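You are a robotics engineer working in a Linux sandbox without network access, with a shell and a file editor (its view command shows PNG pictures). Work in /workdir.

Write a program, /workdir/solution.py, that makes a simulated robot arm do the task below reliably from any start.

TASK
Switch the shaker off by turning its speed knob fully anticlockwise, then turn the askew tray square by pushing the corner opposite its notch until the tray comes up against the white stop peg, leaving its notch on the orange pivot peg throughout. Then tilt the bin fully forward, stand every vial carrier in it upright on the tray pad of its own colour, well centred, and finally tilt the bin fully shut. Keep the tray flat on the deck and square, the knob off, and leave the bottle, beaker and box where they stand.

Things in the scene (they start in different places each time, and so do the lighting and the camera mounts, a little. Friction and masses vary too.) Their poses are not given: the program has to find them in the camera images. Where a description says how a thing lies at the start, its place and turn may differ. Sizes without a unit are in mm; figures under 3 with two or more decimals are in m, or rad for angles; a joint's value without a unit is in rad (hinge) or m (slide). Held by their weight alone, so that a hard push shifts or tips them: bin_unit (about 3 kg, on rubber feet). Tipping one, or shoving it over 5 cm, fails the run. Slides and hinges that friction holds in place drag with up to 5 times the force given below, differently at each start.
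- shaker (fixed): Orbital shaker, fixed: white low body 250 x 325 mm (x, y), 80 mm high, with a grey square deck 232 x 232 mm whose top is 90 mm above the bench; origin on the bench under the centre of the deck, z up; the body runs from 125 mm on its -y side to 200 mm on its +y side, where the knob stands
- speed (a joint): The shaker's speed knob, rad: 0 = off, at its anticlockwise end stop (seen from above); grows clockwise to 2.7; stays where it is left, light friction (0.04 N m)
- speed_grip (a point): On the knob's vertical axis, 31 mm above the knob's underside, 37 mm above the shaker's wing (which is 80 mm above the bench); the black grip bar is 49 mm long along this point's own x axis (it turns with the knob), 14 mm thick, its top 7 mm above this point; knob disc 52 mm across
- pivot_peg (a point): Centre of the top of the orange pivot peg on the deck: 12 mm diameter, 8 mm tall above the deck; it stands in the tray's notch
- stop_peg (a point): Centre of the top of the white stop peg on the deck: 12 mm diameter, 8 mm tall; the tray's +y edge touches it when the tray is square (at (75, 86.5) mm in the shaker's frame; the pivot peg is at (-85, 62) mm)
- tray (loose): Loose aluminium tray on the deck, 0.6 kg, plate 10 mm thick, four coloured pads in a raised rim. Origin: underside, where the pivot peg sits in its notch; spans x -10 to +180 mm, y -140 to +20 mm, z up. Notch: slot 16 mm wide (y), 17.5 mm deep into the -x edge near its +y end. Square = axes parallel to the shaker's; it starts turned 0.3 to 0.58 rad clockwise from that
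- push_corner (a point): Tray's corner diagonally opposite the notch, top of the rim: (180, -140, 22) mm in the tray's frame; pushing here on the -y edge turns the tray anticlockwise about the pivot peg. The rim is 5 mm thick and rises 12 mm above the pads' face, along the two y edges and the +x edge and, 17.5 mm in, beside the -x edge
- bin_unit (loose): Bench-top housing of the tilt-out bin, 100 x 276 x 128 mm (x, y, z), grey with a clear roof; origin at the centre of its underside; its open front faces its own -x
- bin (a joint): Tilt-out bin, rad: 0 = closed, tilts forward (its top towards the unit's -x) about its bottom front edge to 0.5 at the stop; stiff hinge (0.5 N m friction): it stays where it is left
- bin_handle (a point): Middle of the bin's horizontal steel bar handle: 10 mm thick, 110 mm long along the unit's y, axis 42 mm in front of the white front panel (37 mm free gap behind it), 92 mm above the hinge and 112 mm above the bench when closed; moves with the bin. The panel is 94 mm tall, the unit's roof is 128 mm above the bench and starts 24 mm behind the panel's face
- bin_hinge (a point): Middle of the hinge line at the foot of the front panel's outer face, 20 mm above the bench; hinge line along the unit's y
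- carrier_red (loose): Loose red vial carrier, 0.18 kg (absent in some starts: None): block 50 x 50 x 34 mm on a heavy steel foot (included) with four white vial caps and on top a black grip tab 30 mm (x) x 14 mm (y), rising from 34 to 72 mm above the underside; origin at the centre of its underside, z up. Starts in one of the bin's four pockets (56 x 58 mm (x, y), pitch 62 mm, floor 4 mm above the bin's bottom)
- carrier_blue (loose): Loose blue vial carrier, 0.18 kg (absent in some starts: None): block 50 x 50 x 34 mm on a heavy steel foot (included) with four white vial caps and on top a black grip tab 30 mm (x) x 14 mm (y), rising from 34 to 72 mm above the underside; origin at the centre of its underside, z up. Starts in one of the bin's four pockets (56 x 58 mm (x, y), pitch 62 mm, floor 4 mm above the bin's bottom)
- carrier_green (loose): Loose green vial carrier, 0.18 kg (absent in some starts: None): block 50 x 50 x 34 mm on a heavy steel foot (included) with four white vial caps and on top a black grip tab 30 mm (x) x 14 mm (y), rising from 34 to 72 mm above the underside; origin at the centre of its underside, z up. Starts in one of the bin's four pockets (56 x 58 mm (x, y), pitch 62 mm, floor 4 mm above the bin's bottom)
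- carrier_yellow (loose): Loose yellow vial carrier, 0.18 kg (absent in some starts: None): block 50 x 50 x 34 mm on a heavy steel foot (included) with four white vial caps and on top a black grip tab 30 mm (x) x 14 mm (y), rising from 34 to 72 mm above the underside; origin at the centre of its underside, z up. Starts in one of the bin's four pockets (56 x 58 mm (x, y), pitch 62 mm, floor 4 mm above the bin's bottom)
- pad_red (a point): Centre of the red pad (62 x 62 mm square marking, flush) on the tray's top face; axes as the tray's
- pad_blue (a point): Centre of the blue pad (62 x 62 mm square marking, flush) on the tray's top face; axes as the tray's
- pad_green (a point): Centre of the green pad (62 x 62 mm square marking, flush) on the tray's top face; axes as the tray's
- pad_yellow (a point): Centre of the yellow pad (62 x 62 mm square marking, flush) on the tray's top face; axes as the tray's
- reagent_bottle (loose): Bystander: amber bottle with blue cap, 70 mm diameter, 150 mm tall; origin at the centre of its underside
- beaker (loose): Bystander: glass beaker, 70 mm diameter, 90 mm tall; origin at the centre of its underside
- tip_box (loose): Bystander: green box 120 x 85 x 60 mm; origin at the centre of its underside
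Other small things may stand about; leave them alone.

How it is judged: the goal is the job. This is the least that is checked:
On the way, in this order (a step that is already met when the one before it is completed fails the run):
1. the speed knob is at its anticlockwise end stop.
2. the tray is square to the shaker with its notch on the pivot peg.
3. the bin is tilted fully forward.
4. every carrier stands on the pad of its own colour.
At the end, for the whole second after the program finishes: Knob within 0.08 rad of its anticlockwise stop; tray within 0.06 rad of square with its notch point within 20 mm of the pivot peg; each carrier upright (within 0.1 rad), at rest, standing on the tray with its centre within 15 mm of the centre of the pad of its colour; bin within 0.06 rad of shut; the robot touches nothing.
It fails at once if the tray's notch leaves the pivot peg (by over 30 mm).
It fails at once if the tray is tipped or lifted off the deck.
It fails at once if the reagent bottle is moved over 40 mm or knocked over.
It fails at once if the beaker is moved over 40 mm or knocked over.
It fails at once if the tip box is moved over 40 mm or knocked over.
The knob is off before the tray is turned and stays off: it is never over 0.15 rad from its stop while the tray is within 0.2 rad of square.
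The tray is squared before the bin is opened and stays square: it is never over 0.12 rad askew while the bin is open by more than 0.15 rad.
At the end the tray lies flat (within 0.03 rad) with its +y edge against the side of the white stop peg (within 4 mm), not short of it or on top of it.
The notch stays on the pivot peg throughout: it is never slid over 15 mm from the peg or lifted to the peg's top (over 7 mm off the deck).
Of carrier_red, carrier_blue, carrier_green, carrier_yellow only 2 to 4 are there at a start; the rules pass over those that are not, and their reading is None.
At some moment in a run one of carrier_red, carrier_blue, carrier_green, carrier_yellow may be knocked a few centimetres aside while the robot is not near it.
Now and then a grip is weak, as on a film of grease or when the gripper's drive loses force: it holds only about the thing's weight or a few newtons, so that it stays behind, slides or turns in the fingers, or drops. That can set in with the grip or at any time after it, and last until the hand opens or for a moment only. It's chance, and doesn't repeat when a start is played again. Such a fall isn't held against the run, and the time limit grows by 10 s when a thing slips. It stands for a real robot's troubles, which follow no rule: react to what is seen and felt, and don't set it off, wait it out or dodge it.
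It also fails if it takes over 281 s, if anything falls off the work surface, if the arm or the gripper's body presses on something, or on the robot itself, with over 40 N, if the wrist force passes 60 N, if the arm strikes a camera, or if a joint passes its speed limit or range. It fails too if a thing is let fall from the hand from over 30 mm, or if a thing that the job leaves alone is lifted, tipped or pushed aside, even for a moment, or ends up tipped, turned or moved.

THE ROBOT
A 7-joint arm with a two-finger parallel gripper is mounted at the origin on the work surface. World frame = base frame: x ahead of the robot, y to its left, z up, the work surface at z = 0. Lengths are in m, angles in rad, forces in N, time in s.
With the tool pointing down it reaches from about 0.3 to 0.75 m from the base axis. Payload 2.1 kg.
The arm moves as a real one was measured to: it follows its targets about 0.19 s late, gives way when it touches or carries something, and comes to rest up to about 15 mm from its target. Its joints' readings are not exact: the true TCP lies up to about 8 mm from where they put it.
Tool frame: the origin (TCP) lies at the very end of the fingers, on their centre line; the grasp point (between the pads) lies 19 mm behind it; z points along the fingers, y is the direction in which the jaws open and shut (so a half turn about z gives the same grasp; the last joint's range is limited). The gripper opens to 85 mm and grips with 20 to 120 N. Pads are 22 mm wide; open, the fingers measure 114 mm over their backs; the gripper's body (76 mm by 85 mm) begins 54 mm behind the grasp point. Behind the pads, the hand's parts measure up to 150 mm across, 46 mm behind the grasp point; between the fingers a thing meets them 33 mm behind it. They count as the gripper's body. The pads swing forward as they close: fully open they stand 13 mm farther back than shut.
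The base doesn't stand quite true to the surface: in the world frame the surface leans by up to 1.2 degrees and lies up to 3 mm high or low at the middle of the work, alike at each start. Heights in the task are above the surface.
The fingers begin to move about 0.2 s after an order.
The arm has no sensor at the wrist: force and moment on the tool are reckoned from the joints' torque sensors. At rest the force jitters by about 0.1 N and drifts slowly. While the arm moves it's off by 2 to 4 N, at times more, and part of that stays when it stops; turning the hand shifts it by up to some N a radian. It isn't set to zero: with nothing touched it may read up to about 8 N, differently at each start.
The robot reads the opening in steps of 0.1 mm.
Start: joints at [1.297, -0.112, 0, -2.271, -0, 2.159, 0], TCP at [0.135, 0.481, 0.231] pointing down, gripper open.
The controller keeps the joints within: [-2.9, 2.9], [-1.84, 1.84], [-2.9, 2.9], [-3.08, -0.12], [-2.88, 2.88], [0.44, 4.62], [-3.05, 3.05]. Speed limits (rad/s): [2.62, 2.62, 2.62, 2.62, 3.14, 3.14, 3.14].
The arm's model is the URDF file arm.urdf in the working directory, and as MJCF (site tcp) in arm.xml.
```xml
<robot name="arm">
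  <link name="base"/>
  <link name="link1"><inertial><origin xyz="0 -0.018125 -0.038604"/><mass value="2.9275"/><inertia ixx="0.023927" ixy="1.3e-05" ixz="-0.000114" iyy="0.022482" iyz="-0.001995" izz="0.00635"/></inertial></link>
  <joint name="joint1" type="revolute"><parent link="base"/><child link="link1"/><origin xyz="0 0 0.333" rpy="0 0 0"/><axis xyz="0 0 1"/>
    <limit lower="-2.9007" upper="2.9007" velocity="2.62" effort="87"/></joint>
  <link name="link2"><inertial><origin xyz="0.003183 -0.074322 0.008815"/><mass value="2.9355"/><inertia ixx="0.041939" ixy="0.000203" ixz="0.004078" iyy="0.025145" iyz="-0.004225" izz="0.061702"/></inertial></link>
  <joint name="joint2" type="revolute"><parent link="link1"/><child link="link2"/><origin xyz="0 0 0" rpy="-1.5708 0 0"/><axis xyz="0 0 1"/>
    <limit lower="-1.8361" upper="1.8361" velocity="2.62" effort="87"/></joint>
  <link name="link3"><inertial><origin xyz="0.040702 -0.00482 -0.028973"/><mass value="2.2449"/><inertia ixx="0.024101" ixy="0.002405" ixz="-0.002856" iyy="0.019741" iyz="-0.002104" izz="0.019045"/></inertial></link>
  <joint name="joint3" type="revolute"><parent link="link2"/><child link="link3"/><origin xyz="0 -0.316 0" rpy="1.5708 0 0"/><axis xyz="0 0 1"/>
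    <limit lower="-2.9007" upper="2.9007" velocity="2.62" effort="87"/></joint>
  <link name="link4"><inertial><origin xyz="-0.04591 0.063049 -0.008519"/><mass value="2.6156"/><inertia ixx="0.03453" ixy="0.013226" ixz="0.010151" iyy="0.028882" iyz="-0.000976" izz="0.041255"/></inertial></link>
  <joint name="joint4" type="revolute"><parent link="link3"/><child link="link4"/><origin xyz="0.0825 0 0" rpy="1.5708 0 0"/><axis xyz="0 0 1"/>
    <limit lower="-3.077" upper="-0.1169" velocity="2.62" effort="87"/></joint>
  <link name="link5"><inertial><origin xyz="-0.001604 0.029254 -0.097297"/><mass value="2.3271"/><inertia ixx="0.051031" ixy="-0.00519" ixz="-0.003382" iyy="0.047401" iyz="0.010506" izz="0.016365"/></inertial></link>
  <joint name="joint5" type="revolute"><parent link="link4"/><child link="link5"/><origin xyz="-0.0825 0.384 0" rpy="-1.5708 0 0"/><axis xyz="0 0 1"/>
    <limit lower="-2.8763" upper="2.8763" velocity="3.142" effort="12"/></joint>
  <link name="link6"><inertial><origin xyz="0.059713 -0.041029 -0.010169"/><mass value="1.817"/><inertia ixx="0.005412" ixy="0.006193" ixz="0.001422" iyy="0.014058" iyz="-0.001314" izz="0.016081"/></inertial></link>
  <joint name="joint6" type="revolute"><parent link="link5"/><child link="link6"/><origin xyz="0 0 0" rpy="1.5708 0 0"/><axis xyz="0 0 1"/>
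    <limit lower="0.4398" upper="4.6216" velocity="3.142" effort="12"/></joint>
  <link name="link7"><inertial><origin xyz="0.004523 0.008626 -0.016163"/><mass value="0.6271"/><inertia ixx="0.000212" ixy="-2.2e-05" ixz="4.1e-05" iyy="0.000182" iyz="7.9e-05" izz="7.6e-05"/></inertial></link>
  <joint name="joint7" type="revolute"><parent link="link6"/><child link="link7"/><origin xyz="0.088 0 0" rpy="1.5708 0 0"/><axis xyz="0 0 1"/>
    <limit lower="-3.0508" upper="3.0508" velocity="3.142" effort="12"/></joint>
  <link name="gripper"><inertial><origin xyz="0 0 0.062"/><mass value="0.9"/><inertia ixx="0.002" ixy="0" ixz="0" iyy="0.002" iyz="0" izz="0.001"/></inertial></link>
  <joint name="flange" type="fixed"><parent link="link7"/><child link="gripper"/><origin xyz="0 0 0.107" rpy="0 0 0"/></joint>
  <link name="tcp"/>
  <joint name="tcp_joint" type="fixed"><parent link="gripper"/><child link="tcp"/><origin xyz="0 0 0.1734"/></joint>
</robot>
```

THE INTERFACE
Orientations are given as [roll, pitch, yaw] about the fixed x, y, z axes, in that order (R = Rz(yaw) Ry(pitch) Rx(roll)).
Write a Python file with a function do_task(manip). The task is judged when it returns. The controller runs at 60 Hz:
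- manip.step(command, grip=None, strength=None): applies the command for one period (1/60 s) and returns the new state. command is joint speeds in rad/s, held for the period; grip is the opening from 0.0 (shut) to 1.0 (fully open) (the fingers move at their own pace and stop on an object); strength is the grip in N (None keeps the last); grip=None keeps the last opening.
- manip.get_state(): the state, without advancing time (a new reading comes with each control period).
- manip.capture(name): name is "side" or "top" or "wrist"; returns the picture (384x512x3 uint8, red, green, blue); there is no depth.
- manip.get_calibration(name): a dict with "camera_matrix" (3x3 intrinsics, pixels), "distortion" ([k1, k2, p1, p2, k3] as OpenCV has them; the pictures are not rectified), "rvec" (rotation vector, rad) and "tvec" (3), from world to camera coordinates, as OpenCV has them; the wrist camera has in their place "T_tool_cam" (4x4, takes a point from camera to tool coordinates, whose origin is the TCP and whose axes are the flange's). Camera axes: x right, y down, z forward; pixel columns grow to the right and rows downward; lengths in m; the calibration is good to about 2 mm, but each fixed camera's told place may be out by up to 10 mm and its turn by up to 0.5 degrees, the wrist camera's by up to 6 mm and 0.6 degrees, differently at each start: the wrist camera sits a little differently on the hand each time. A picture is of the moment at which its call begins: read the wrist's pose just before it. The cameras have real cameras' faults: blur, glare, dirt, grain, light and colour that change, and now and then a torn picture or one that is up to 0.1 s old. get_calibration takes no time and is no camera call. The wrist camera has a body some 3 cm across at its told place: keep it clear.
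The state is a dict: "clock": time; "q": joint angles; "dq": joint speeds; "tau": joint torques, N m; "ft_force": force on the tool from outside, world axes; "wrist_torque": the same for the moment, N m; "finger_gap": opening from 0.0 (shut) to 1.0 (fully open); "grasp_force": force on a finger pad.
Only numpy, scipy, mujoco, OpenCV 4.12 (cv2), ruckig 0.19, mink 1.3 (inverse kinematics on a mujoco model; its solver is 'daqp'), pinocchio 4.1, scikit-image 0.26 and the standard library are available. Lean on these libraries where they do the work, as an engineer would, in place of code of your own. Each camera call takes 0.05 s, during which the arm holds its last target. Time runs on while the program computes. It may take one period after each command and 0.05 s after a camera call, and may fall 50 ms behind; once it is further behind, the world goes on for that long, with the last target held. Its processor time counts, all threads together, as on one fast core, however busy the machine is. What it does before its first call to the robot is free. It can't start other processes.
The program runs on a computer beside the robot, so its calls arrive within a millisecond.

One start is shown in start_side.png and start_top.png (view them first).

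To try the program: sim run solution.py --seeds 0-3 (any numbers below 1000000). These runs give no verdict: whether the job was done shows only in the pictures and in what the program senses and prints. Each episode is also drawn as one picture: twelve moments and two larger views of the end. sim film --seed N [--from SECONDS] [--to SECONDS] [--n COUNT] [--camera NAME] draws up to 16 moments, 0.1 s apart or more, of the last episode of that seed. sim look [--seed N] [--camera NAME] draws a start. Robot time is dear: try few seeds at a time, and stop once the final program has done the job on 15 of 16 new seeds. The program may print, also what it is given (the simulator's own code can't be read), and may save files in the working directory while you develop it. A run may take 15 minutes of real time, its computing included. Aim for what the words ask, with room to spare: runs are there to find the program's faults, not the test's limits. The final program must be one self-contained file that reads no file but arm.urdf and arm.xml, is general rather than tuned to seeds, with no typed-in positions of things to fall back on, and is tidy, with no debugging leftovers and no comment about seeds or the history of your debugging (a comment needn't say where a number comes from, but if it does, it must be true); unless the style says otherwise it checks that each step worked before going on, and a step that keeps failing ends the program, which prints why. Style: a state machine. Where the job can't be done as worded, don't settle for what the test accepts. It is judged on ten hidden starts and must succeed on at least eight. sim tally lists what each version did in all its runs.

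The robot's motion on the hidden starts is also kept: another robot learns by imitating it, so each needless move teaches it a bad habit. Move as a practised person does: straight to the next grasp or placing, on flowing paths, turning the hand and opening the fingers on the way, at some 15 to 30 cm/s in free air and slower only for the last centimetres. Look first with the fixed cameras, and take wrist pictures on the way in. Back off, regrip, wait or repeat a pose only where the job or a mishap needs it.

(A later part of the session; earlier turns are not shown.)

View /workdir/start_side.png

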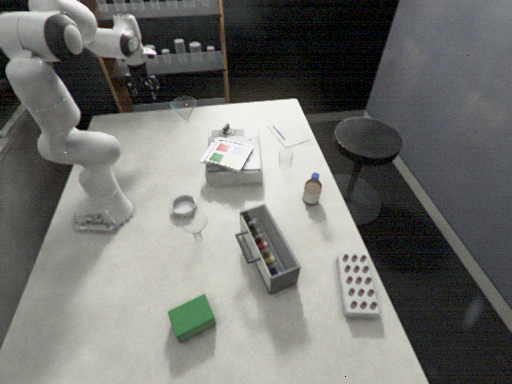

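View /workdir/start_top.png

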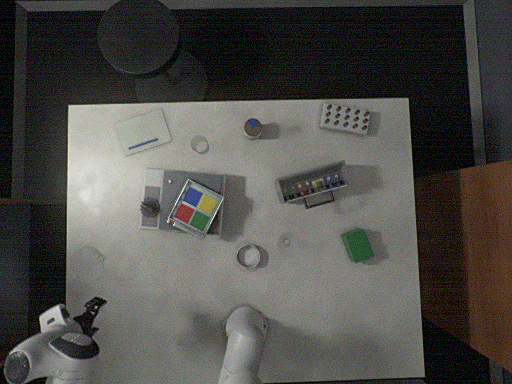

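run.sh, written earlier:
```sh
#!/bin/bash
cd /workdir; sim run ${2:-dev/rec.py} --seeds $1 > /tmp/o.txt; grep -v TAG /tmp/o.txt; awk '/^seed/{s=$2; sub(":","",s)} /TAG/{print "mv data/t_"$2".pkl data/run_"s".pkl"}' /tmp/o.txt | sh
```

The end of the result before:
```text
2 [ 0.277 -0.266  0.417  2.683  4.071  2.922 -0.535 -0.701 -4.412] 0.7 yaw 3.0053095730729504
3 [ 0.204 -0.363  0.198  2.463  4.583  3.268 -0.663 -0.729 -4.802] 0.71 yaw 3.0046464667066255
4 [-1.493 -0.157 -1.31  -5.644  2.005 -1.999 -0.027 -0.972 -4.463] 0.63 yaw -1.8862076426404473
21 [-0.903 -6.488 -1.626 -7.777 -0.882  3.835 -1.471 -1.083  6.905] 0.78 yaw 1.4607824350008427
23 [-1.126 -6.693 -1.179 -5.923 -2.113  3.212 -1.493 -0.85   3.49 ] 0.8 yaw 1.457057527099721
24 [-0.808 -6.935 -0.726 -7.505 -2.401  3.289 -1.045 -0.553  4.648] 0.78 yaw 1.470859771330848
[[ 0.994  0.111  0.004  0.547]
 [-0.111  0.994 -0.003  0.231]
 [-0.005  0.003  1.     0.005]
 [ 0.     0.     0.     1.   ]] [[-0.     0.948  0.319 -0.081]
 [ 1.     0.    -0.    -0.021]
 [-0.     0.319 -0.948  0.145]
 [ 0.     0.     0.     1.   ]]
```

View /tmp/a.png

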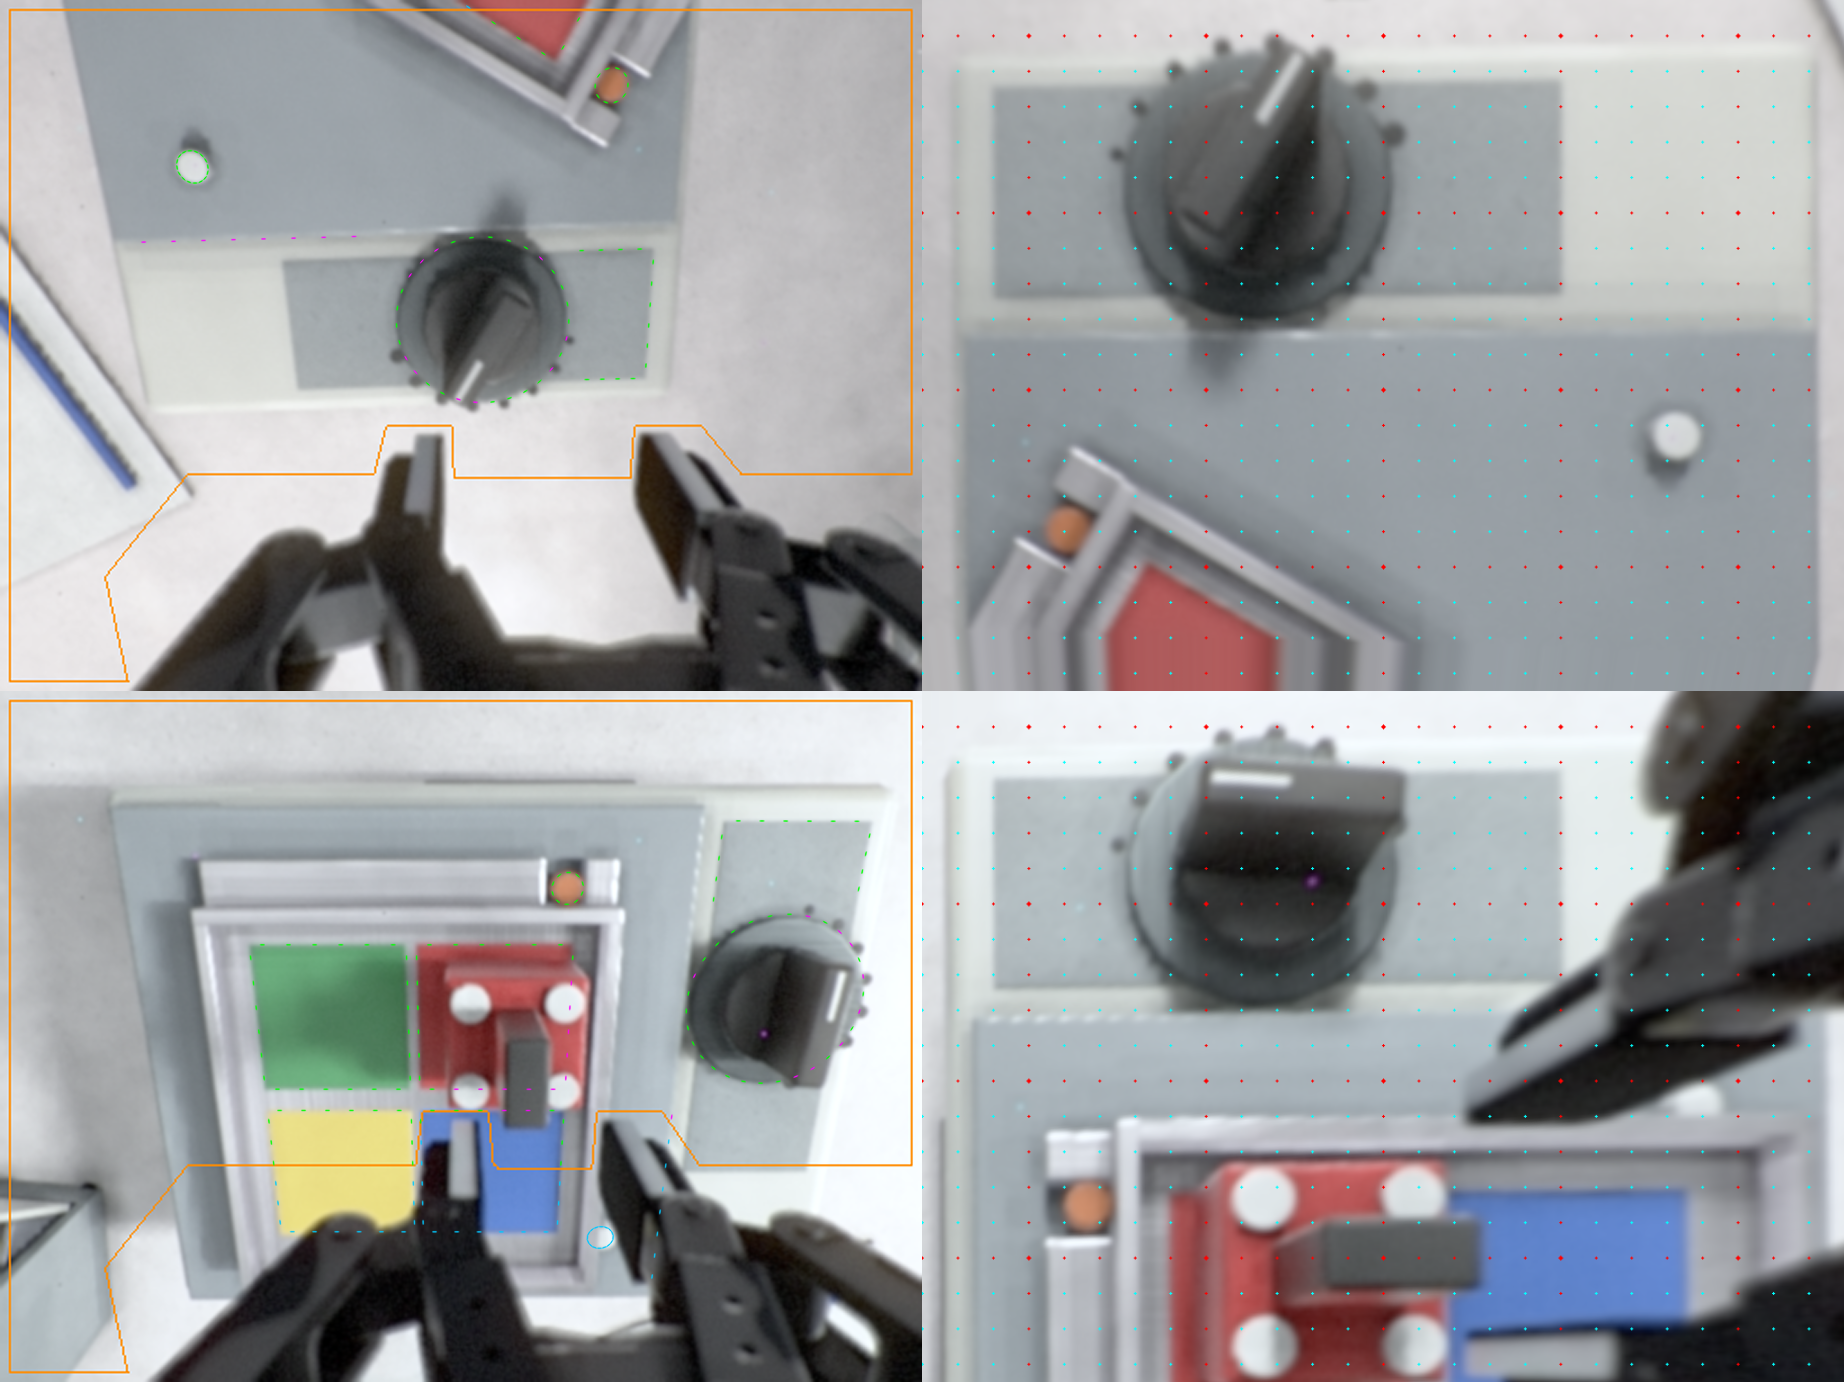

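```bash
cd /workdir; cat > /tmp/t.py <<'E'
import sys; sys.path.insert(0,'dev')
from m3 import *
d=load(4); t=np.array([l['clock'] for l in d['log']])
for i in (2,4,5,12,13,14,15,21,23,24): l=d['log'][np.searchsorted(t,d['pics'][i].t)]; print(i,l['q'],l['trim'])
h=tilted(d['job']['hinge'],.5)@HANDLE
for i in (11,12,13,14,15,17,18,19):
    p,q=fit(d['pics'][i],lambda p:moved(nudged(h,p)@np.linalg.inv(HANDLE),BIN),[.01,.01,.01,.02,.03,.01],search=25); print(i,p*1e3,q)
E
python /tmp/t.py
```

```text
2 [ 0.651  0.347 -0.    -1.732  0.     2.083 -0.784] [-0.732 -1.036  0.413  0.636 -0.502 -0.064 -0.244]
4 [ 0.632  0.413  0.002 -1.733  0.004  2.148 -2.194] [-0.069 -0.926  0.426  0.342  0.267 -0.187 -0.012]
5 [-0.164  0.105  0.001 -2.093 -0.     2.195 -1.499] [-0.218 -0.996  0.252  0.202 -0.117 -0.178 -0.199]
12 [-0.867  0.237  0.696 -2.037  2.776  3.58  -2.843] [-0.813 -1.215  1.269  0.297  0.173 -0.139 -0.11 ]
13 [-0.669  0.299  0.5   -2.006  2.776  3.531 -2.846] [ 0.252 -1.21  -0.189  1.242  0.106 -0.46  -0.108]
14 [-1.196  0.308  0.901 -2.006  2.728  3.603 -2.955] [-0.183 -1.016  1.889  0.549  0.176 -0.169 -0.143]
15 [-0.988  0.363  0.711 -1.976  2.727  3.554 -2.951] [ 0.692 -0.809  0.468  1.196  0.403 -0.539 -0.081]
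21 [ 0.232  0.829  0.498 -1.05   2.776  4.495 -2.361] [ 0.172 -1.964 -0.033  0.205  0.06   0.189 -0.085]
23 [ 0.232  0.83   0.495 -1.039  2.776  4.489 -2.363] [ 0.741 -0.845  0.683  0.338  0.374  0.22  -0.128]
24 [ 0.175  0.723  0.563 -1.156  2.776  4.517 -2.344] [ 0.597  0.566  0.97  -1.907  0.598  0.639 -0.186]
11 [ 3.99  -1.433  0.54  11.282 11.025 -2.655] 0.7976409646613969
12 [ 0.899 -7.791 -0.137  9.586  0.605  1.337] 0.7220442020367982
13 [ 0.975 -6.449  0.042 10.994  0.044  0.701] 0.6993654751153046
14 [-2.15  -3.918 -0.939  7.672 10.742 -4.508] 0.8700298823380779
15 [-1.575 -3.189 -0.472 10.039 16.033 -2.613] 0.9074074074074074
17 [-1.419 -2.184 -0.262 13.709 13.459 -4.509] 0.596294204741453
18 [-1.27  -2.221 -0.272 12.652 11.664 -4.398] 0.5538998037385718
19 [-1.405 -3.685 -1.068  7.797 12.222 -2.229] 0.9230769230769231
```

```bash
cd /workdir; python - <<'E'
s=open('solution.py').read()
def rep(a,b,n=1):
    global s
    assert s.count(a)>=1,a
    s=s.replace(a,b)
def between(a,b,new):
    global s
    i=s.index(a); j=s.index(b,i); s=s[:i]+new+s[j:]
rep('''self.elbow_up = mink.PostureTask(self.model, [0, 0, 0.02, 0, 0, 0, 0])
        self.elbow_up.set_target(np.zeros(7))''','''self.unrolled = mink.PostureTask(self.model, [0, 0, 0.01, 0, 0.01, 0, 0])
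        self.unrolled.set_target(np.zeros(7))''')
rep('[self.reach, self.elbow_up], DT, "daqp", 1e-4','[self.reach, self.unrolled], DT, "daqp", 1e-5')
rep('''        self.read(manip.get_state())
        self.target''','''        self.read(manip.get_state())
        self.now, self.clock = 0.0, self.state["clock"]     # the plan's time, and the robot's
        self.target''')
rep('self.state, self.now = state, state["clock"]','self.state = state')
rep('''        self.read(self.manip.get_state())
        for stroke''','''        self.read(self.manip.get_state())
        # The plan runs on through a camera call, but waits out any longer gap.
        dt = np.clip(self.state["clock"] - self.clock, DT, 5 * DT)
        self.now, self.clock = self.now + dt, self.state["clock"]
        for stroke''')
rep('''        then, before = self.history[-1]
        dt = self.now - then
        rate = (q - before) / dt
''','''        rate = (q - self.history[-1][1]) / dt
''')
rep('deque([(self.now - DT, self.target.copy())], 12)','deque([(self.now, self.target.copy())], 12)')
rep('2.5 * min(dt, 0.1) *','2.5 * dt *')
between('    def swing(','# ------------------------------------------------------------------ pictures','''    def swing(self, hand_at, angle_now, direction, start, stop, radius, speed, limit):
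        """Drive something along an arc until its end stop is felt; returns the angle reached.

        The force along direction(angle) is raised as far as it takes to keep up with the plan.
        It gives up at `limit` newtons, or if the fingers are forced open.
        """
        sign = np.sign(stop - start)
        near, beyond = stop - sign * 0.008 / radius, stop + sign * 0.014 / radius
        near = start + sign * max(sign * (near - start), 0)
        self.yielding = True
        rest, gap, effort, stalled, drag, slowed = self.force.copy(), self.gap, 0.0, 0.0, [0.0], False
        self.follow(hand_at, start, near, radius, speed)
        while self.time_left > -1.5:
            if not slowed and self.time_left < 0.22:
                slowed = True
                self.follow(hand_at, near, beyond, radius, 0.022)
            self.step()
            angle = angle_now()
            to_go = sign * (stop - angle) * radius
            tangent = sign * (hand_at(angle + 0.01) - hand_at(angle))[:3, 3]
            tangent /= np.linalg.norm(tangent)
            effort = max(effort + 1800 * DT * min(self.lag @ tangent, 0.012), 0)
            self.push = effort * direction(angle) / (direction(angle) @ tangent)
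            felt = (rest - self.force) @ tangent
            stalled = stalled + DT if self.velocity[:3] @ tangent < 0.006 else 0.0
            if not stalled and to_go > 0.008:
                drag.append(felt)
            if to_go < 0.008 and stalled > 0.1 and felt > np.median(drag[-20:]) + 2.5:
                break
            if to_go < -0.007 or np.linalg.norm(rest - self.force) > limit or self.gap > gap + 8:
                break
        self.relax()
        return angle


''')
rep("KNOB_OFF = np.pi / 2 + 1.35 ","KNOB_OFF = np.pi            ")
rep("KNOB = at(-36, 156, 124)","KNOB = at(-35, 156, 124)")
between("    circle(-36, 156, 85","POINTER =","""    circle(-35, 156, 86, 36.5, DARK, 30),
    line((-110, 185, 80), (-110, 127, 80), DARK, 6), line((50, 127, 80), (50, 185, 80), DARK, 6),
    line((-80, 186, 80), (-108, 186, 80), DARK, 4), line((48, 186, 80), (10, 186, 80), DARK, 5),
    line((-108, 126, 80), (-75, 126, 80), DARK, 4), line((10, 126, 80), (48, 126, 80), DARK, 5)])
""")
rep("10, TINT[c], 6)","10, TINT[c], 8)")
between("POCKETS =","def tilted",'''POCKETS = [at(32, y, 4) for y in (93, 31, -31, -93)]

# The channels in which a carrier's white caps outshine its block.
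CAP_LOOK = {"red": (0, 0.5, 0.5), "blue": (0.5, 0.5, 0), "green": (0.5, 0, 0.5), "yellow": (0, 0, 1)}
CARRIER = {c: np.vstack([*[circle(x, y, 36, 7, CAP_LOOK[c], 12) for x in (-16.5, 16.5) for y in (-16.5, 16.5)],
                         rectangle(-15, 15, -7, 7, 72, DARK / 2 - TINT[c] / 2, 3),
                         rectangle(-25, 25, -25, 25, 34, TINT[c], 3)]) for c in PAD}
TAB = at(z=49)      # where the fingertips take a carrier


''')
between("def search_tray","def search_tray",'''def hide_carrier(pic, carrier):
    pic.hide(carrier, (-26, -26, 0), (26, 26, 36))
    pic.hide(carrier, (-16, -8, 34), (16, 8, 72))


def hues(rgb):
    """How red, blue, green and yellow (in the order of PAD) each pixel is, whatever its brightness."""
    r, g, b = np.moveaxis(rgb / (rgb.mean(-1, keepdims=True) + 0.05), -1, 0)
    return np.stack([r - np.maximum(g, b), b - np.maximum(r, g), g - np.maximum(r, b), np.minimum(r, g) - b], -1)


def pocket_hues(pic, pocket):
    """Hues where a carrier's block would show beside its tab, or None if that is out of view."""
    side = np.sign((np.linalg.inv(pocket) @ pic.pose)[1, 3])
    spots = np.stack(np.meshgrid(np.linspace(-6, 8, 5), side * np.linspace(10, 21, 4), 34), -1).reshape(1, -1, 3)
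    uv = pic.project(apply(pocket, spots / 1000))
    seen = pic.sees(uv)
    return np.median(hues(pic.sample(uv))[seen], axis=0) if seen.mean() > 0.4 else None


def search_carrier(pic, colour, guess, reach, turns):
    """The best match for a carrier within `reach` mm of a guess, in its plane: (frame, match)."""
    k = np.arange(-reach, reach + 1, 3.0) / 1000
    shifts = np.stack(np.meshgrid(k, k, 0), -1).reshape(-1, 3)
    centre = apply(guess, (0, 0, 0.04))
    pixels = pic.project(centre + shifts @ guess[:3, :3].T) - pic.project(centre)
    step = np.clip(0.002 * pic.K[0, 0] / apply(pic.view, centre)[2], 0.9, 3)
    best = None, -1
    for turn in turns:
        outline = moved(guess @ frame(yaw=turn), CARRIER[colour])
        uv, normal = trace(pic, outline)
        scores = match(pic, uv + pixels[:, None], normal, outline[:, 6:9], step)
        if scores.max() > best[1]:
            best = guess @ frame(shifts[scores.argmax()], turn), scores.max()
    return best


def fit_frame(pic, T, outline, spread, search=0, reaches=(6, 3, 2)):
    """Fit a rigid outline near frame T; `spread` is in mm for x, y, z and in rad for yaw, pitch, roll."""
    spread = np.array(spread) * [1e-3, 1e-3, 1e-3, 1, 1, 1]
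    p, quality = fit(pic, lambda p: moved(nudged(T, p), outline), spread, search, reaches)
    return nudged(T, p), quality


''')
between("def fit_flat","# ------------------------------------------------------------------ the job",'''def fit_flat(pic, T, outline):
    """Fit the place and yaw of a thing of known height in a picture from the top camera."""
    return fit_frame(pic, T, outline, (10, 10, 0, 0.1, 0, 0), reaches=(3, 2, 2))


''')
rep("        self.tries = {}\n","""        self.tries = {}
        self.pockets = np.zeros((len(POCKETS), len(PAD)))   # the hues seen in each pocket
        self.standing = {}      # the carriers that are out of the bin: colour -> frame
""")
rep("        self.speed = 1.35\n","        self.read_pockets(pic, self.hinge)\n        self.speed = 1.35\n")
between("    def turn_knob","def do_task",'''    def turn_knob(self):
        arm = self.arm
        if 10 < arm.grasp(40) < 19:
            arm.follow(self.knob_hand, self.speed, 0.1, 0.15, 0.24)
            arm.run(0.3)
            arm.follow(self.knob_hand, 0.1, -0.25, 0.15, 0.05)
            turning = arm.torque[2]
            arm.run(until=lambda: turning - arm.torque[2] > 0.45)
            print('knob', yaw_of(np.linalg.inv(self.knob_hand(0)) @ arm.hand), arm.gap)
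            arm.relax()
        arm.release(50)
        arm.go(arm.goal @ at(z=60), 0.2)
        arm.run(0.3)
        for _ in range(3):
            speed = self.measure_speed(self.glance(), self.shaker @ KNOB)
            print('speed', speed)
            if speed is not None and speed < 0.05:
                return self.push_tray
            arm.wait(0.15)
        self.speed = self.speed if speed is None else speed
        return self.retry(self.reach_knob, "the knob is not off")

    # -------------------------------------------------------------- tray

    def push_tray(self):
        arm = self.arm
        square = self.shaker @ PIVOT

        def pushing(angle):
            # The fingers creep towards the pivot, so that their friction keeps the notch on its peg.
            return square @ frame(yaw=angle) @ at(162 - 14 * angle, -152, 8, yaw=np.pi / 2)

        def angle_now():
            x, y = (np.linalg.inv(square) @ arm.hand)[:2, 3]
            return np.arctan2(y, x) + np.arcsin(0.152 / np.hypot(x, y))

        arm.opening, arm.strength = 0, 80
        start = yaw_of(np.linalg.inv(square) @ self.tray) - 0.08
        arm.go(pushing(start) @ at(z=65))
        arm.run(0.45)
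        arm.go(pushing(start), 0.15)
        arm.run(0.1)
        print('tray', arm.swing(pushing, angle_now, lambda angle: pushing(angle)[:3, 0], start, 0.0, 0.17, 0.08, 20))
        arm.go(arm.goal @ at(x=-8), 0.1)
        arm.wait(0.15)
        arm.yielding = False
        arm.go(arm.goal @ at(z=85), 0.25)
        arm.run(0.45)
        self.tray = square
        return self.open_bin

    def tray_askew(self, pic):
        """How far the top camera sees the tray from square."""
        shaker, _ = fit_flat(pic, self.shaker, SHAKER)
        trays = [shaker @ PIVOT @ frame(yaw=angle) for angle in np.arange(-0.6, 0.05, 0.03)]
        self.tray_from_top, _ = fit_flat(pic, best_of(pic, lambda T: moved(T, PADS), trays, 1.0), PADS)
        return yaw_of(np.linalg.inv(shaker) @ self.tray_from_top)

    # -------------------------------------------------------------- bin

    def handle_hand(self, angle):
        """The hand across the handle. It leans less than the bin, to keep the wrist from straightening."""
        return tilted(self.hinge, angle) @ HANDLE @ at(pitch=0.62 * angle) @ at(z=-13, yaw=np.pi / 2)

    def handle_angle(self, point):
        x, _, z = apply(np.linalg.inv(self.hinge), point)
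        return np.arctan2(-x, z) - np.arctan2(42, 92)

    def measure_bin(self, pic, angle, play):
        """Fit the bin near `angle`, its hinge within about `play` mm: (handle, quality, hinge, angle)."""
        def frames(p):
            hinge = self.hinge @ frame(p[:3], p[3], 0, p[4])
            return hinge, tilted(hinge, angle + p[5])
        spread = [play / 1000, play / 1000, play / 2000, 0.04, 0.008, 0.15 if angle else 0.004]
        p, quality = fit(pic, lambda p: moved(frames(p)[1], BIN), spread, search=25)
        hinge, bin_frame = frames(p)
        if quality > 0.5:
            self.read_pockets(pic, bin_frame)
        return bin_frame @ HANDLE, quality, hinge, angle + p[5]

    def read_pockets(self, pic, bin_frame):
        for i, pocket in enumerate(POCKETS):
            seen = pocket_hues(pic, bin_frame @ pocket)
            if seen is not None:
                self.pockets[i] += 0.5 * (seen - self.pockets[i])
        print(self.pockets.round(2).tolist())

    def in_bin(self):
        """The carriers still in the bin: colour -> pocket number."""
        return {colour: self.pockets[:, k].argmax() for k, colour in enumerate(PAD)
                if colour not in self.standing and self.pockets[:, k].max() > 0.12
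                and self.pockets[self.pockets[:, k].argmax()].argmax() == k}

    def open_bin(self):
        arm = self.arm
        arm.opening = 28
        arm.go(self.handle_hand(0) @ at(x=25, z=100))
        arm.run(0.5)
        askew = self.tray_askew(self.top.shoot())
        print('askew', askew)
        if abs(askew) > 0.035:
            self.tray = self.shaker @ PIVOT @ frame(yaw=askew)
            return self.retry(self.push_tray, "the tray is not square")
        self.approach(self.handle_hand(0) @ at(x=25), 100, 35)
        self.hinge = self.sight(lambda pic: self.measure_bin(pic, 0.0, 12), "the bin")[2]
        arm.go(self.handle_hand(0) @ at(z=30), 0.15)
        arm.run(0.35)
        arm.go(self.handle_hand(0), 0.08)
        arm.run(0.1)
        gap = arm.grasp(60)
        reached = arm.swing(self.handle_hand, lambda: self.handle_angle(apply(arm.hand, (0, 0, 0.013))),
                            lambda angle: tilted(self.hinge, angle)[:3, :3] @ (-92, 0, -42),
                            0.0, BIN_OPEN, 0.101, 0.045, 32)
        print('bin', gap, reached)
        arm.release(26)
        arm.go(arm.goal @ at(z=85), 0.2)
        arm.run(0.4)
        return self.choose

    def shut_bin(self):
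        arm = self.arm

        def pushing(angle):
            return self.hinge @ frame(apply(tilted(np.eye(4), angle), HANDLE[:3, 3])) @ at(x=-16, z=-16)

        arm.opening, arm.strength = 0, 80
        self.approach(pushing(BIN_OPEN) @ at(x=10), 110, 35)
        _, _, self.hinge, angle = self.sight(lambda pic: self.measure_bin(pic, BIN_OPEN, 3), "the bin")
        print('angle', angle)
        arm.go(pushing(angle) @ at(x=-8, z=30), 0.15)
        arm.run(0.35)
        arm.go(pushing(angle) @ at(x=-8), 0.1)
        arm.run(0.2)
        arm.go(pushing(angle), 0.04)
        arm.run(0.1)
        # A level push: pushing along the handle's rising path would lift the unit's front.
        print('shut', arm.swing(pushing, lambda: self.handle_angle(apply(arm.hand, (0.016, 0, 0.016))),
                  lambda _: self.hinge[:3, 0], angle, 0.0, 0.101, 0.045, 32))
        arm.go(arm.goal @ at(x=-10), 0.1)
        arm.wait(0.15)
        arm.yielding = False
        arm.go(arm.goal @ at(x=20, z=100), 0.2) if False else arm.go(arm.goal @ at(z=100), 0.2)
        arm.run(0.1)
        print('angle', self.sight(lambda pic: self.measure_bin(pic, 0.01, 2), "the bin")[3])
        self.watch_tray()
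        arm.run()

    # -------------------------------------------------------------- carriers

    def pad(self, colour):
        return self.tray @ at(*PAD[colour], 10)

    def watch_tray(self):
        pic = self.top.shoot()
        for colour in self.standing:
            pad = self.tray_from_top @ at(*PAD[colour], 10)
            found, score = search_carrier(pic, colour, pad, 45, [0])
            found, quality = fit_flat(pic, found, CARRIER[colour])
            print('top', colour, (np.linalg.inv(pad) @ found)[:2, 3] * 1000, round(score, 2), round(quality, 2))

    def choose(self):
        waiting = self.in_bin()
        if not waiting:
            return self.shut_bin
        self.colour = next(iter(waiting))
        return self.pick

    def pick(self):
        arm, colour = self.arm, self.colour
        number = self.in_bin()[colour]
        grip = TAB @ at(pitch=0.3)

        def measure(pic):
            handle, quality, hinge, angle = self.measure_bin(pic, BIN_OPEN, 3)
            carrier, seen = fit_frame(pic, tilted(hinge, angle) @ POCKETS[number], CARRIER[colour],
                                      (3, 3, 0.5, 0.04, 0.01, 0.01), search=8)
            return carrier, min(quality, seen), hinge, angle

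        arm.opening = 30
        self.approach(tilted(self.hinge, BIN_OPEN) @ POCKETS[number] @ grip, 105, 35)
        carrier, quality, hinge, angle = self.sight(measure, f"the {colour} carrier")
        print('pick', colour, quality, angle, (np.linalg.inv(tilted(hinge, angle) @ POCKETS[number]) @ carrier)[:3, 3] * 1000, (hinge - self.hinge)[:3, 3] * 1000)
        arm.go(carrier @ grip @ at(z=25), 0.15)
        arm.run(0.3)
        arm.go(carrier @ grip, 0.08)
        arm.run(0.1)
        gap = arm.grasp(60)
        self.watch_tray()
        self.held = np.linalg.inv(arm.hand) @ carrier
        arm.go(frame(0.112 * carrier[:3, 2]) @ arm.goal, 0.18)
        arm.wait(0.3)
        arm.yielding = False
        arm.run(0.3)
        self.pockets[number] = 0
        return self.place

    def place(self):
        arm, colour = self.arm, self.colour

        def measure(pic):
            hand = pic.pose @ np.linalg.inv(self.wrist.mount)
            carrier, seen = fit_frame(pic, hand @ self.held, CARRIER[colour], (4, 1, 4, 0.01, 0.05, 0.01), search=10)
            for other in [carrier, *self.standing.values()]:
                hide_carrier(pic, other)
            pad, quality = fit_frame(pic, self.pad(colour), moved(np.linalg.inv(at(*PAD[colour], 10)), PADS),
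                                     (6, 6, 3, 0.015, 0.003, 0.003), search=15)
            return pad, min(quality, seen), np.linalg.inv(hand) @ carrier

        over = self.pad(colour) @ at(z=88) @ np.linalg.inv(self.held)
        arm.go(frame(UP * (over - arm.goal)[2, 3]) @ arm.goal, 0.2)
        arm.go(over)
        arm.run(0.3)
        arm.go(frame(-0.035 * UP) @ over, 0.05)
        arm.wait(0.25)
        pad, quality, held = self.sight(measure, f"the {colour} pad")
        print('place', quality, (pad - self.pad(colour))[:3, 3] * 1000, (np.linalg.inv(self.held) @ held)[:3, 3] * 1000, (np.linalg.inv(self.held) @ held)[0, 2], arm.gap)
        self.tray, self.held = pad @ np.linalg.inv(at(*PAD[colour], 10)), held
        arm.go(pad @ at(z=7) @ np.linalg.inv(held), 0.13)
        arm.run(0.2)
        arm.go(pad @ at(z=-12) @ np.linalg.inv(held), 0.025)
        carrying = arm.force[2]
        arm.run(until=lambda: arm.force[2] - carrying > 2.5 and arm.velocity[2] > -0.008)
        print('down', (np.linalg.inv(pad) @ arm.hand @ held)[:3, 3] * 1000)
        arm.relax()
        arm.release(30)
        self.standing[colour] = pad
        arm.go(frame(0.07 * UP) @ arm.goal, 0.2)
        arm.run(0.3)
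        pic = self.glance()
        carrier, seen = fit_frame(pic, pad, CARRIER[colour], (6, 6, 1, 0.05, 0.01, 0.01), search=15)
        for other in self.standing.values():
            hide_carrier(pic, other)
        pad, quality = fit_frame(pic, pad, moved(np.linalg.inv(at(*PAD[colour], 10)), PADS), (6, 6, 2, 0.01, 0.003, 0.003), search=15)
        print('stands', (np.linalg.inv(pad) @ carrier)[:3, 3] * 1000, seen, quality)
        return self.choose


''')
open('solution.py','w').write(s)
E
sed -i 's/sys._getframe(1).f_code.co_name,p,q/sys._getframe(2).f_code.co_name,p,q/' dev/rec.py
python dev/tsurvey.py | cut -c1-150 | head -50; time dev/run.sh 4
```

```text
[[-0.03, -0.01, 0.01, -0.02], [-0.03, 0.02, -0.02, -0.03], [-0.03, 0.02, -0.02, -0.03], [-0.18, 0.14, -0.14, -0.18]]
0 [0.83  0.995 0.938 0.917 0.957] 0.25 s [0.523 0.219] -0.153 askew 0.377 [ 0.515 -0.232] 0.17 1.5908039267080722
[[0.13, -0.14, -0.13, 0.01], [0.01, -0.16, -0.01, 0.15], [-0.13, -0.11, 0.11, -0.02], [-0.01, 0.0, -0.0, -0.01]]
1 [1.    1.    0.988 0.965 0.472] 0.27 s [0.504 0.268] 0.127 askew 0.461 [ 0.583 -0.126] -0.34 1.78692657104179
[[-0.15, 0.11, -0.11, -0.15], [0.13, -0.14, -0.13, 0.01], [-0.02, 0.0, -0.01, -0.03], [-0.13, -0.11, 0.11, -0.02]]
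2 [0.864 1.    0.979 0.93  0.422] 0.23 s [0.502 0.223] -0.129 askew 0.559 [ 0.576 -0.147] 0.23 1.697926210506155
[[0.05, -0.14, -0.05, 0.09], [-0.04, 0.03, -0.03, -0.04], [-0.19, -0.13, 0.13, -0.06], [0.17, -0.17, -0.19, -0.02]]
3 [0.844 1.    0.89  0.977 0.673] 0.23 s [0.484 0.209] 0.018 askew 0.532 [ 0.543 -0.334] -0.14 1.723162663675981
[[0.03, -0.16, -0.03, 0.14], [-0.19, 0.13, -0.13, -0.19], [-0.11, -0.06, 0.06, -0.04], [0.08, -0.08, -0.08, -0.0]]
4 [0.91  1.    0.957 0.925 0.109] 0.24 s [0.533 0.232] -0.136 askew 0.529 [ 0.578 -0.118] -0.24 None
[[-0.01, 0.01, -0.01, -0.01], [-0.01, 0.01, -0.01, -0.01], [0.22, -0.22, -0.23, -0.01], [-0.15, -0.11, 0.11, -0.04]]
5 [0.932 1.    0.969 0.977 0.389] 0.24 s [0.53  0.248] -0.076 askew 0.565 [ 0.576 -0.122] -0.00 None
[[0.03, -0.15, -0.03, 0.12], [-0.16, 0.12, -0.12, -0.16], [-0.12, -0.1, 0.1, -0.02], [-0.02, 0.02, -0.02, -0.02]]
6 [0.938 1.    0.947 1.    0.567] 0.24 s [0.509 0.219] -0.041 askew 0.484 [ 0.593 -0.21 ] 0.16 1.6474598141812533
[[0.22, -0.22, -0.24, -0.02], [-0.09, -0.05, 0.05, -0.04], [-0.22, 0.18, -0.18, -0.22], [0.04, -0.19, -0.04, 0.15]]
7 [0.92  1.    0.98  0.925 0.581] 0.25 s [0.515 0.251] -0.082 askew 0.348 [ 0.542 -0.212] -0.59 1.8009613521028727
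[[-0.04, 0.03, -0.03, -0.04], [-0.11, -0.07, 0.07, -0.04], [0.2, -0.2, -0.22, -0.02], [-0.04, 0.03, -0.03, -0.04]]
8 [0.832 0.992 0.963 0.942 0.655] 0.24 s [0.499 0.255] 0.079 askew 0.471 [ 0.556 -0.253] -0.23 1.165594361653873
[[-0.03, 0.02, -0.02, -0.03], [0.05, -0.14, -0.05, 0.1], [0.11, -0.11, -0.11, 0.0], [-0.06, -0.05, 0.05, -0.01]]
9 [0.989 1.    0.911 0.925 0.426] 0.25 s [0.541 0.224] 0.076 askew 0.322 [ 0.496 -0.165] -0.17 1.1887267491122786
[[-0.29, 0.22, -0.22, -0.29], [0.01, -0.24, -0.01, 0.22], [-0.14, -0.09, 0.09, -0.06], [-0.04, 0.03, -0.03, -0.04]]
10 [0.873 1.    0.99  0.919 0.555] 0.23 s [0.534 0.217] -0.114 askew 0.341 [ 0.615 -0.211] -0.32 1.2001382104453184
[[-0.02, 0.01, -0.01, -0.02], [0.12, -0.12, -0.13, -0.01], [-0.02, 0.01, -0.01, -0.02], [-0.14, -0.11, 0.11, -0.03]]
11 [0.966 1.    0.959 0.726 0.294] 0.25 s [0.476 0.23 ] -0.145 askew 0.540 [ 0.56  -0.192] -0.38 None
[[-0.08, -0.05, 0.05, -0.03], [0.18, -0.18, -0.19, -0.01], [0.03, -0.19, -0.03, 0.17], [-0.19, 0.15, -0.15, -0.19]]
12 [1.    1.    0.925 0.984 0.574] 0.24 s [0.496 0.265] -0.097 askew 0.552 [ 0.538 -0.331] -0.08 2.0983626758671665
[[0.02, -0.17, -0.02, 0.16], [-0.23, 0.16, -0.16, -0.23], [0.24, -0.24, -0.28, -0.0], [-0.16, -0.13, 0.13, -0.03]]
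13 [0.989 1.    0.988 0.924 0.463] 0.26 s [0.541 0.263] -0.078 askew 0.578 [ 0.622 -0.19 ] -0.54 1.9083323199340376
[[-0.04, -0.05, 0.04, 0.01], [-0.23, 0.18, -0.18, -0.23], [0.05, -0.21, -0.05, 0.16], [0.27, -0.27, -0.27, -0.0]]
14 [1.    1.    0.931 0.977 0.833] 0.25 s [0.528 0.231] 0.111 askew 0.377 [ 0.512 -0.311] -0.05 1.7160549274915606
[[-0.01, -0.01, 0.01, -0.0], [0.02, -0.22, -0.02, 0.2], [0.23, -0.23, -0.23, 0.0], [-0.02, 0.01, -0.01, -0.02]]
15 [0.989 1.    0.952 0.988 0.667] 0.23 s [0.521 0.254] -0.140 askew 0.482 [ 0.531 -0.264] -0.35 1.7635305400309618
[[-0.01, 0.01, -0.03, -0.02], [-0.16, -0.12, 0.12, -0.04], [0.03, -0.26, -0.03, 0.22], [-0.3, 0.23, -0.23, -0.3]]
16 [0.989 1.    0.951 0.988 0.416] 0.26 s [0.506 0.22 ] -0.050 askew 0.340 [ 0.586 -0.208] 0.04 1.1793061197107102
[[0.09, -0.09, -0.11, -0.01], [0.05, -0.21, -0.05, 0.16], [-0.22, 0.17, -0.17, -0.22], [-0.13, -0.09, 0.09, -0.04]]
17 [0.875 1.    0.939 0.977 0.475] 0.23 s [0.52  0.217] -0.047 askew 0.408 [ 0.581 -0.251] -0.02 1.7237724368767888
[[-0.11, 0.09, -0.09, -0.11], [-0.03, 0.02, -0.02, -0.03], [0.17, -0.17, -0.18, -0.01], [0.01, -0.16, -0.01, 0.15]]
18 [0.907 1.    0.869 0.965 0.722] 0.26 s [0.508 0.245] -0.131 askew 0.416 [ 0.465 -0.189] -0.09 1.8143969320900495
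[[-0.02, 0.01, -0.01, -0.02], [-0.26, 0.22, -0.22, -0.26], [0.26, -0.26, -0.28, -0.01], [-0.03, 0.01, -0.01, -0.03]]
19 [0.898 0.994 0.978 0.849 0.212] 0.24 s [0.511 0.264] -0.132 askew 0.427 [ 0.614 -0.252] -0.64 None
[[-0.07, 0.04, -0.04, -0.07], [-0.05, 0.04, -0.04, -0.05], [-0.35, 0.27, -0.27, -0.35], [0.2, -0.2, -0.25, -0.04]]
20 [0.923 1.    0.975 0.895 0.75 ] 0.24 s [0.495 0.223] 0.008 askew 0.302 [ 0.529 -0.324] -0.61 1.6741321488552618
[[0.05, -0.15, -0.05, 0.1], [-0.23, 0.19, -0.19, -0.23], [-0.11, -0.07, 0.07, -0.04], [0.23, -0.23, -0.26, -0.03]]
21 [0.989 1.    0.918 0.789 0.269] 0.26 s [0.537 0.249] -0.129 askew 0.543 [ 0.478 -0.36 ] -0.53 None
[[0.08, -0.08, -0.1, -0.02], [-0.14, -0.09, 0.09, -0.04], [-0.03, 0.03, -0.03, -0.03], [-0.29, 0.23, -0.23, -0.29]]
22 [0.966 1.    0.958 0.942 0.645] 0.24 s [0.497 0.212] 0.037 askew 0.346 [ 0.618 -0.136] 0.36 1.0619652980343157
[[-0.02, 0.02, -0.02, -0.02], [0.21, -0.21, -0.23, -0.01], [-0.04, 0.02, -0.02, -0.04], [0.03, -0.21, -0.03, 0.18]]
23 [0.92  0.991 0.878 0.795 0.64 ] 0.23 s [0.525 0.234] -0.130 askew 0.514 [ 0.528 -0.273] 0.01 1.5602964685280039
seed 4: ran (55.9 s, 0.43 s of it while the program computed)
  peaks (forces smoothed over 0.04 s; joint_speed as a share of its limit): {'wrist_N': 21.48, 'joint_speed': 0.52}
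  printed:
    [0.4] [[0.03, -0.16, -0.03, 0.13], [-0.19, 0.13, -0.13, -0.19], [-0.11, -0.07, 0.07, -0.04], [0.08, -0.08, -0.08, -0.01]]
    [6.2] knob 0.03861810155316151 13.04262295081967
    [7.1] speed 0.010701529486925803
    [10.9] tray -0.026707886751508036
    [12.4] askew -0.010261653992145974
    [12.9] [[0.08, -0.42, -0.08, 0.35], [-0.42, 0.3, -0.3, -0.42], [-0.28, -0.22, 0.22, -0.07], [0.47, -0.48, -0.47, 0.0]]
    [12.9] [[0.1, -0.55, -0.1, 0.44], [-0.56, 0.4, -0.4, -0.56], [-0.38, -0.3, 0.3, -0.08], [0.67, -0.68, -0.67, 0.0]]
    [16.2] bin 7.763466042154566 0.572900087854713
    [18.5] [[0.11, -0.55, -0.11, 0.45], [-0.72, 0.5, -0.5, -0.72], [-0.45, -0.37, 0.37, -0.08], [0.81, -0.82, -0.81, 0.01]]
    [18.6] [[0.11, -0.56, -0.11, 0.45], [-0.79, 0.56, -0.56, -0.79], [-0.51, -0.42, 0.42, -0.09], [0.88, -0.88, -0.88, 0.01]]
    [18.6] pick red 0.7808845291072035 0.5263921350559396 [-2.8091  3.7284  0.0481] [-0.8046 -4.0707 -0.1251]
    [23.1] place 0.8661711484440752 [-5.7341 -4.4516 -2.1002] [-0.5941  1.3144  1.2202] 0.016104090913160972 12.835597189695548
    [24.2] down [-0.4751 -0.1833  0.7702]
    [25.1] stands [ 0.9646 -0.7515  0.641 ] 0.7777113606606969 1.0
    [26.9] [[0.12, -0.63, -0.12, 0.51], [-0.87, 0.61, -0.61, -0.87], [-0.54, -0.44, 0.44, -0.1], [-0.03, 0.01, -0.01, -0.03]]
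    [27.0] [[0.13, -0.68, -0.13, 0.55], [-0.91, 0.64, -0.64, -0.91], [-0.55, -0.44, 0.44, -0.11], [-0.04, 0.02, -0.02, -0.04]]
    [27.0] pick blue 0.8242017183382406 0.5015237172886718 [-1.6076  0.0611  0.0155] [ 1.9767 -0.8911  0.2061]
    [28.4] top red [ 2.1559 -1.2949] 0.66 0.86
    [31.0] place 0.7720644129861796 [-0.6607 -2.2335 -0.3899] [-0.3076  0.13   -0.4285] 0.0013424790093393944 12.939110070257609
    [32.1] down [-0.8939  0.196  -0.8897]
    [33.0] stands [ 0.7007 -0.5817  0.3916] 0.7721389625852667 0.9842904849803138
    [35.0] [[0.13, -0.68, -0.13, 0.55], [-0.02, 0.01, -0.01, -0.02], [-0.58, -0.47, 0.47, -0.11], [-0.04, 0.02, -0.02, -0.04]]
    [35.0] [[0.13, -0.68, -0.13, 0.54], [-0.03, 0.01, -0.01, -0.03], [-0.6, -0.48, 0.48, -0.11], [-0.04, 0.02, -0.02, -0.04]]
    [35.1] pick green 0.8265041522527389 0.5117713825583219 [-2.2119 -1.277   0.047 ] [ 0.9711 -0.9121 -0.1823]
    [36.5] top red [ 2.2188 -1.3681] 0.68 0.86
    [36.5] top blue [ 0.9113 -0.7586] 0.63 0.8
    [39.1] place 0.7787344439034588 [-0.9349  1.6919 -0.5565] [-0.4232  0.229   0.1036] 0.007110538240870936 12.939110070257609
    [40.2] down [-0.6863  0.1993 -0.2032]
    [41.1] stands [ 0.7365 -0.647   0.1578] 0.7641927648751722 0.9938307813656064
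    [42.5] [[0.14, -0.7, -0.14, 0.57], [-0.04, 0.02, -0.02, -0.04], [-0.03, 0.02, -0.02, -0.03], [-0.05, 0.03, -0.03, -0.05]]
    [42.6] [[0.14, -0.72, -0.14, 0.58], [-0.05, 0.02, -0.02, -0.05], [-0.04, 0.03, -0.03, -0.04], [-0.06, 0.03, -0.03, -0.06]]
    [42.6] pick yellow 0.8111758021666423 0.4929180794012236 [-1.0616 -0.0076  0.0079] [ 3.1948 -1.0129  0.2566]
    [44.0] top red [ 2.1911 -1.2811] 0.68 0.85
    [44.0] top blue [ 0.8586 -0.7567] 0.62 0.79
    [44.0] top green [ 1.9886 -0.0384] 0.69 0.85
    [46.2] place 0.7171667434616132 [-0.7946 -2.1658 -0.1382] [-0.3796 -0.8465 -0.1028] -0.008103977166413845 12.939110070257609
    [47.3] down [-0.6722 -0.265  -1.0956]
    [48.2] stands [ 0.9181 -1.2584 -0.0882] 0.7636617903100841 0.9377365042332972
    [49.8] [[0.0, 0.0, 0.0, 0.0], [-0.05, 0.02, -0.02, -0.05], [-0.04, 0.03, -0.03, -0.04], [-0.06, 0.03, -0.03, -0.06]]
    [49.9] [[0.0, 0.0, 0.0, 0.0], [-0.05, 0.02, -0.02, -0.05], [-0.04, 0.03, -0.03, -0.04], [-0.06, 0.03, -0.03, -0.06]]
    [50.0] [[0.0, 0.0, 0.0, 0.0], [-0.05, 0.02, -0.02, -0.05], [-0.04, 0.03, -0.03, -0.04], [-0.06, 0.03, -0.03, -0.06]]
    [50.0] angle 0.48847839435657026
    [53.1] shut -0.0724251571954092
    [54.2] [[0.0, 0.0, 0.0, 0.0], [-0.05, 0.02, -0.02, -0.05], [-0.04, 0.03, -0.03, -0.04], [-0.06, 0.03, -0.03, -0.06]]
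    [54.2] [[0.0, 0.0, 0.0, 0.0], [-0.05, 0.02, -0.02, -0.05], [-0.04, 0.03, -0.03, -0.04], [-0.06, 0.03, -0.03, -0.06]]
    [54.3] angle 0.2358684791377768
    [54.3] top red [ 2.2429 -1.2339] 0.68 0.86
    [54.3] top blue [ 0.8561 -0.7589] 0.63 0.8
    [54.3] top green [ 1.9165 -0.0224] 0.7 0.85
    [54.3] top yellow [ 1.6835 -0.9825] 0.55 0.85
seed 4 drawn, picture: /workdir/pics/film_29_4.png
1 run

real	1m36.198s
user	0m0.031s
sys	0m0.032s
```

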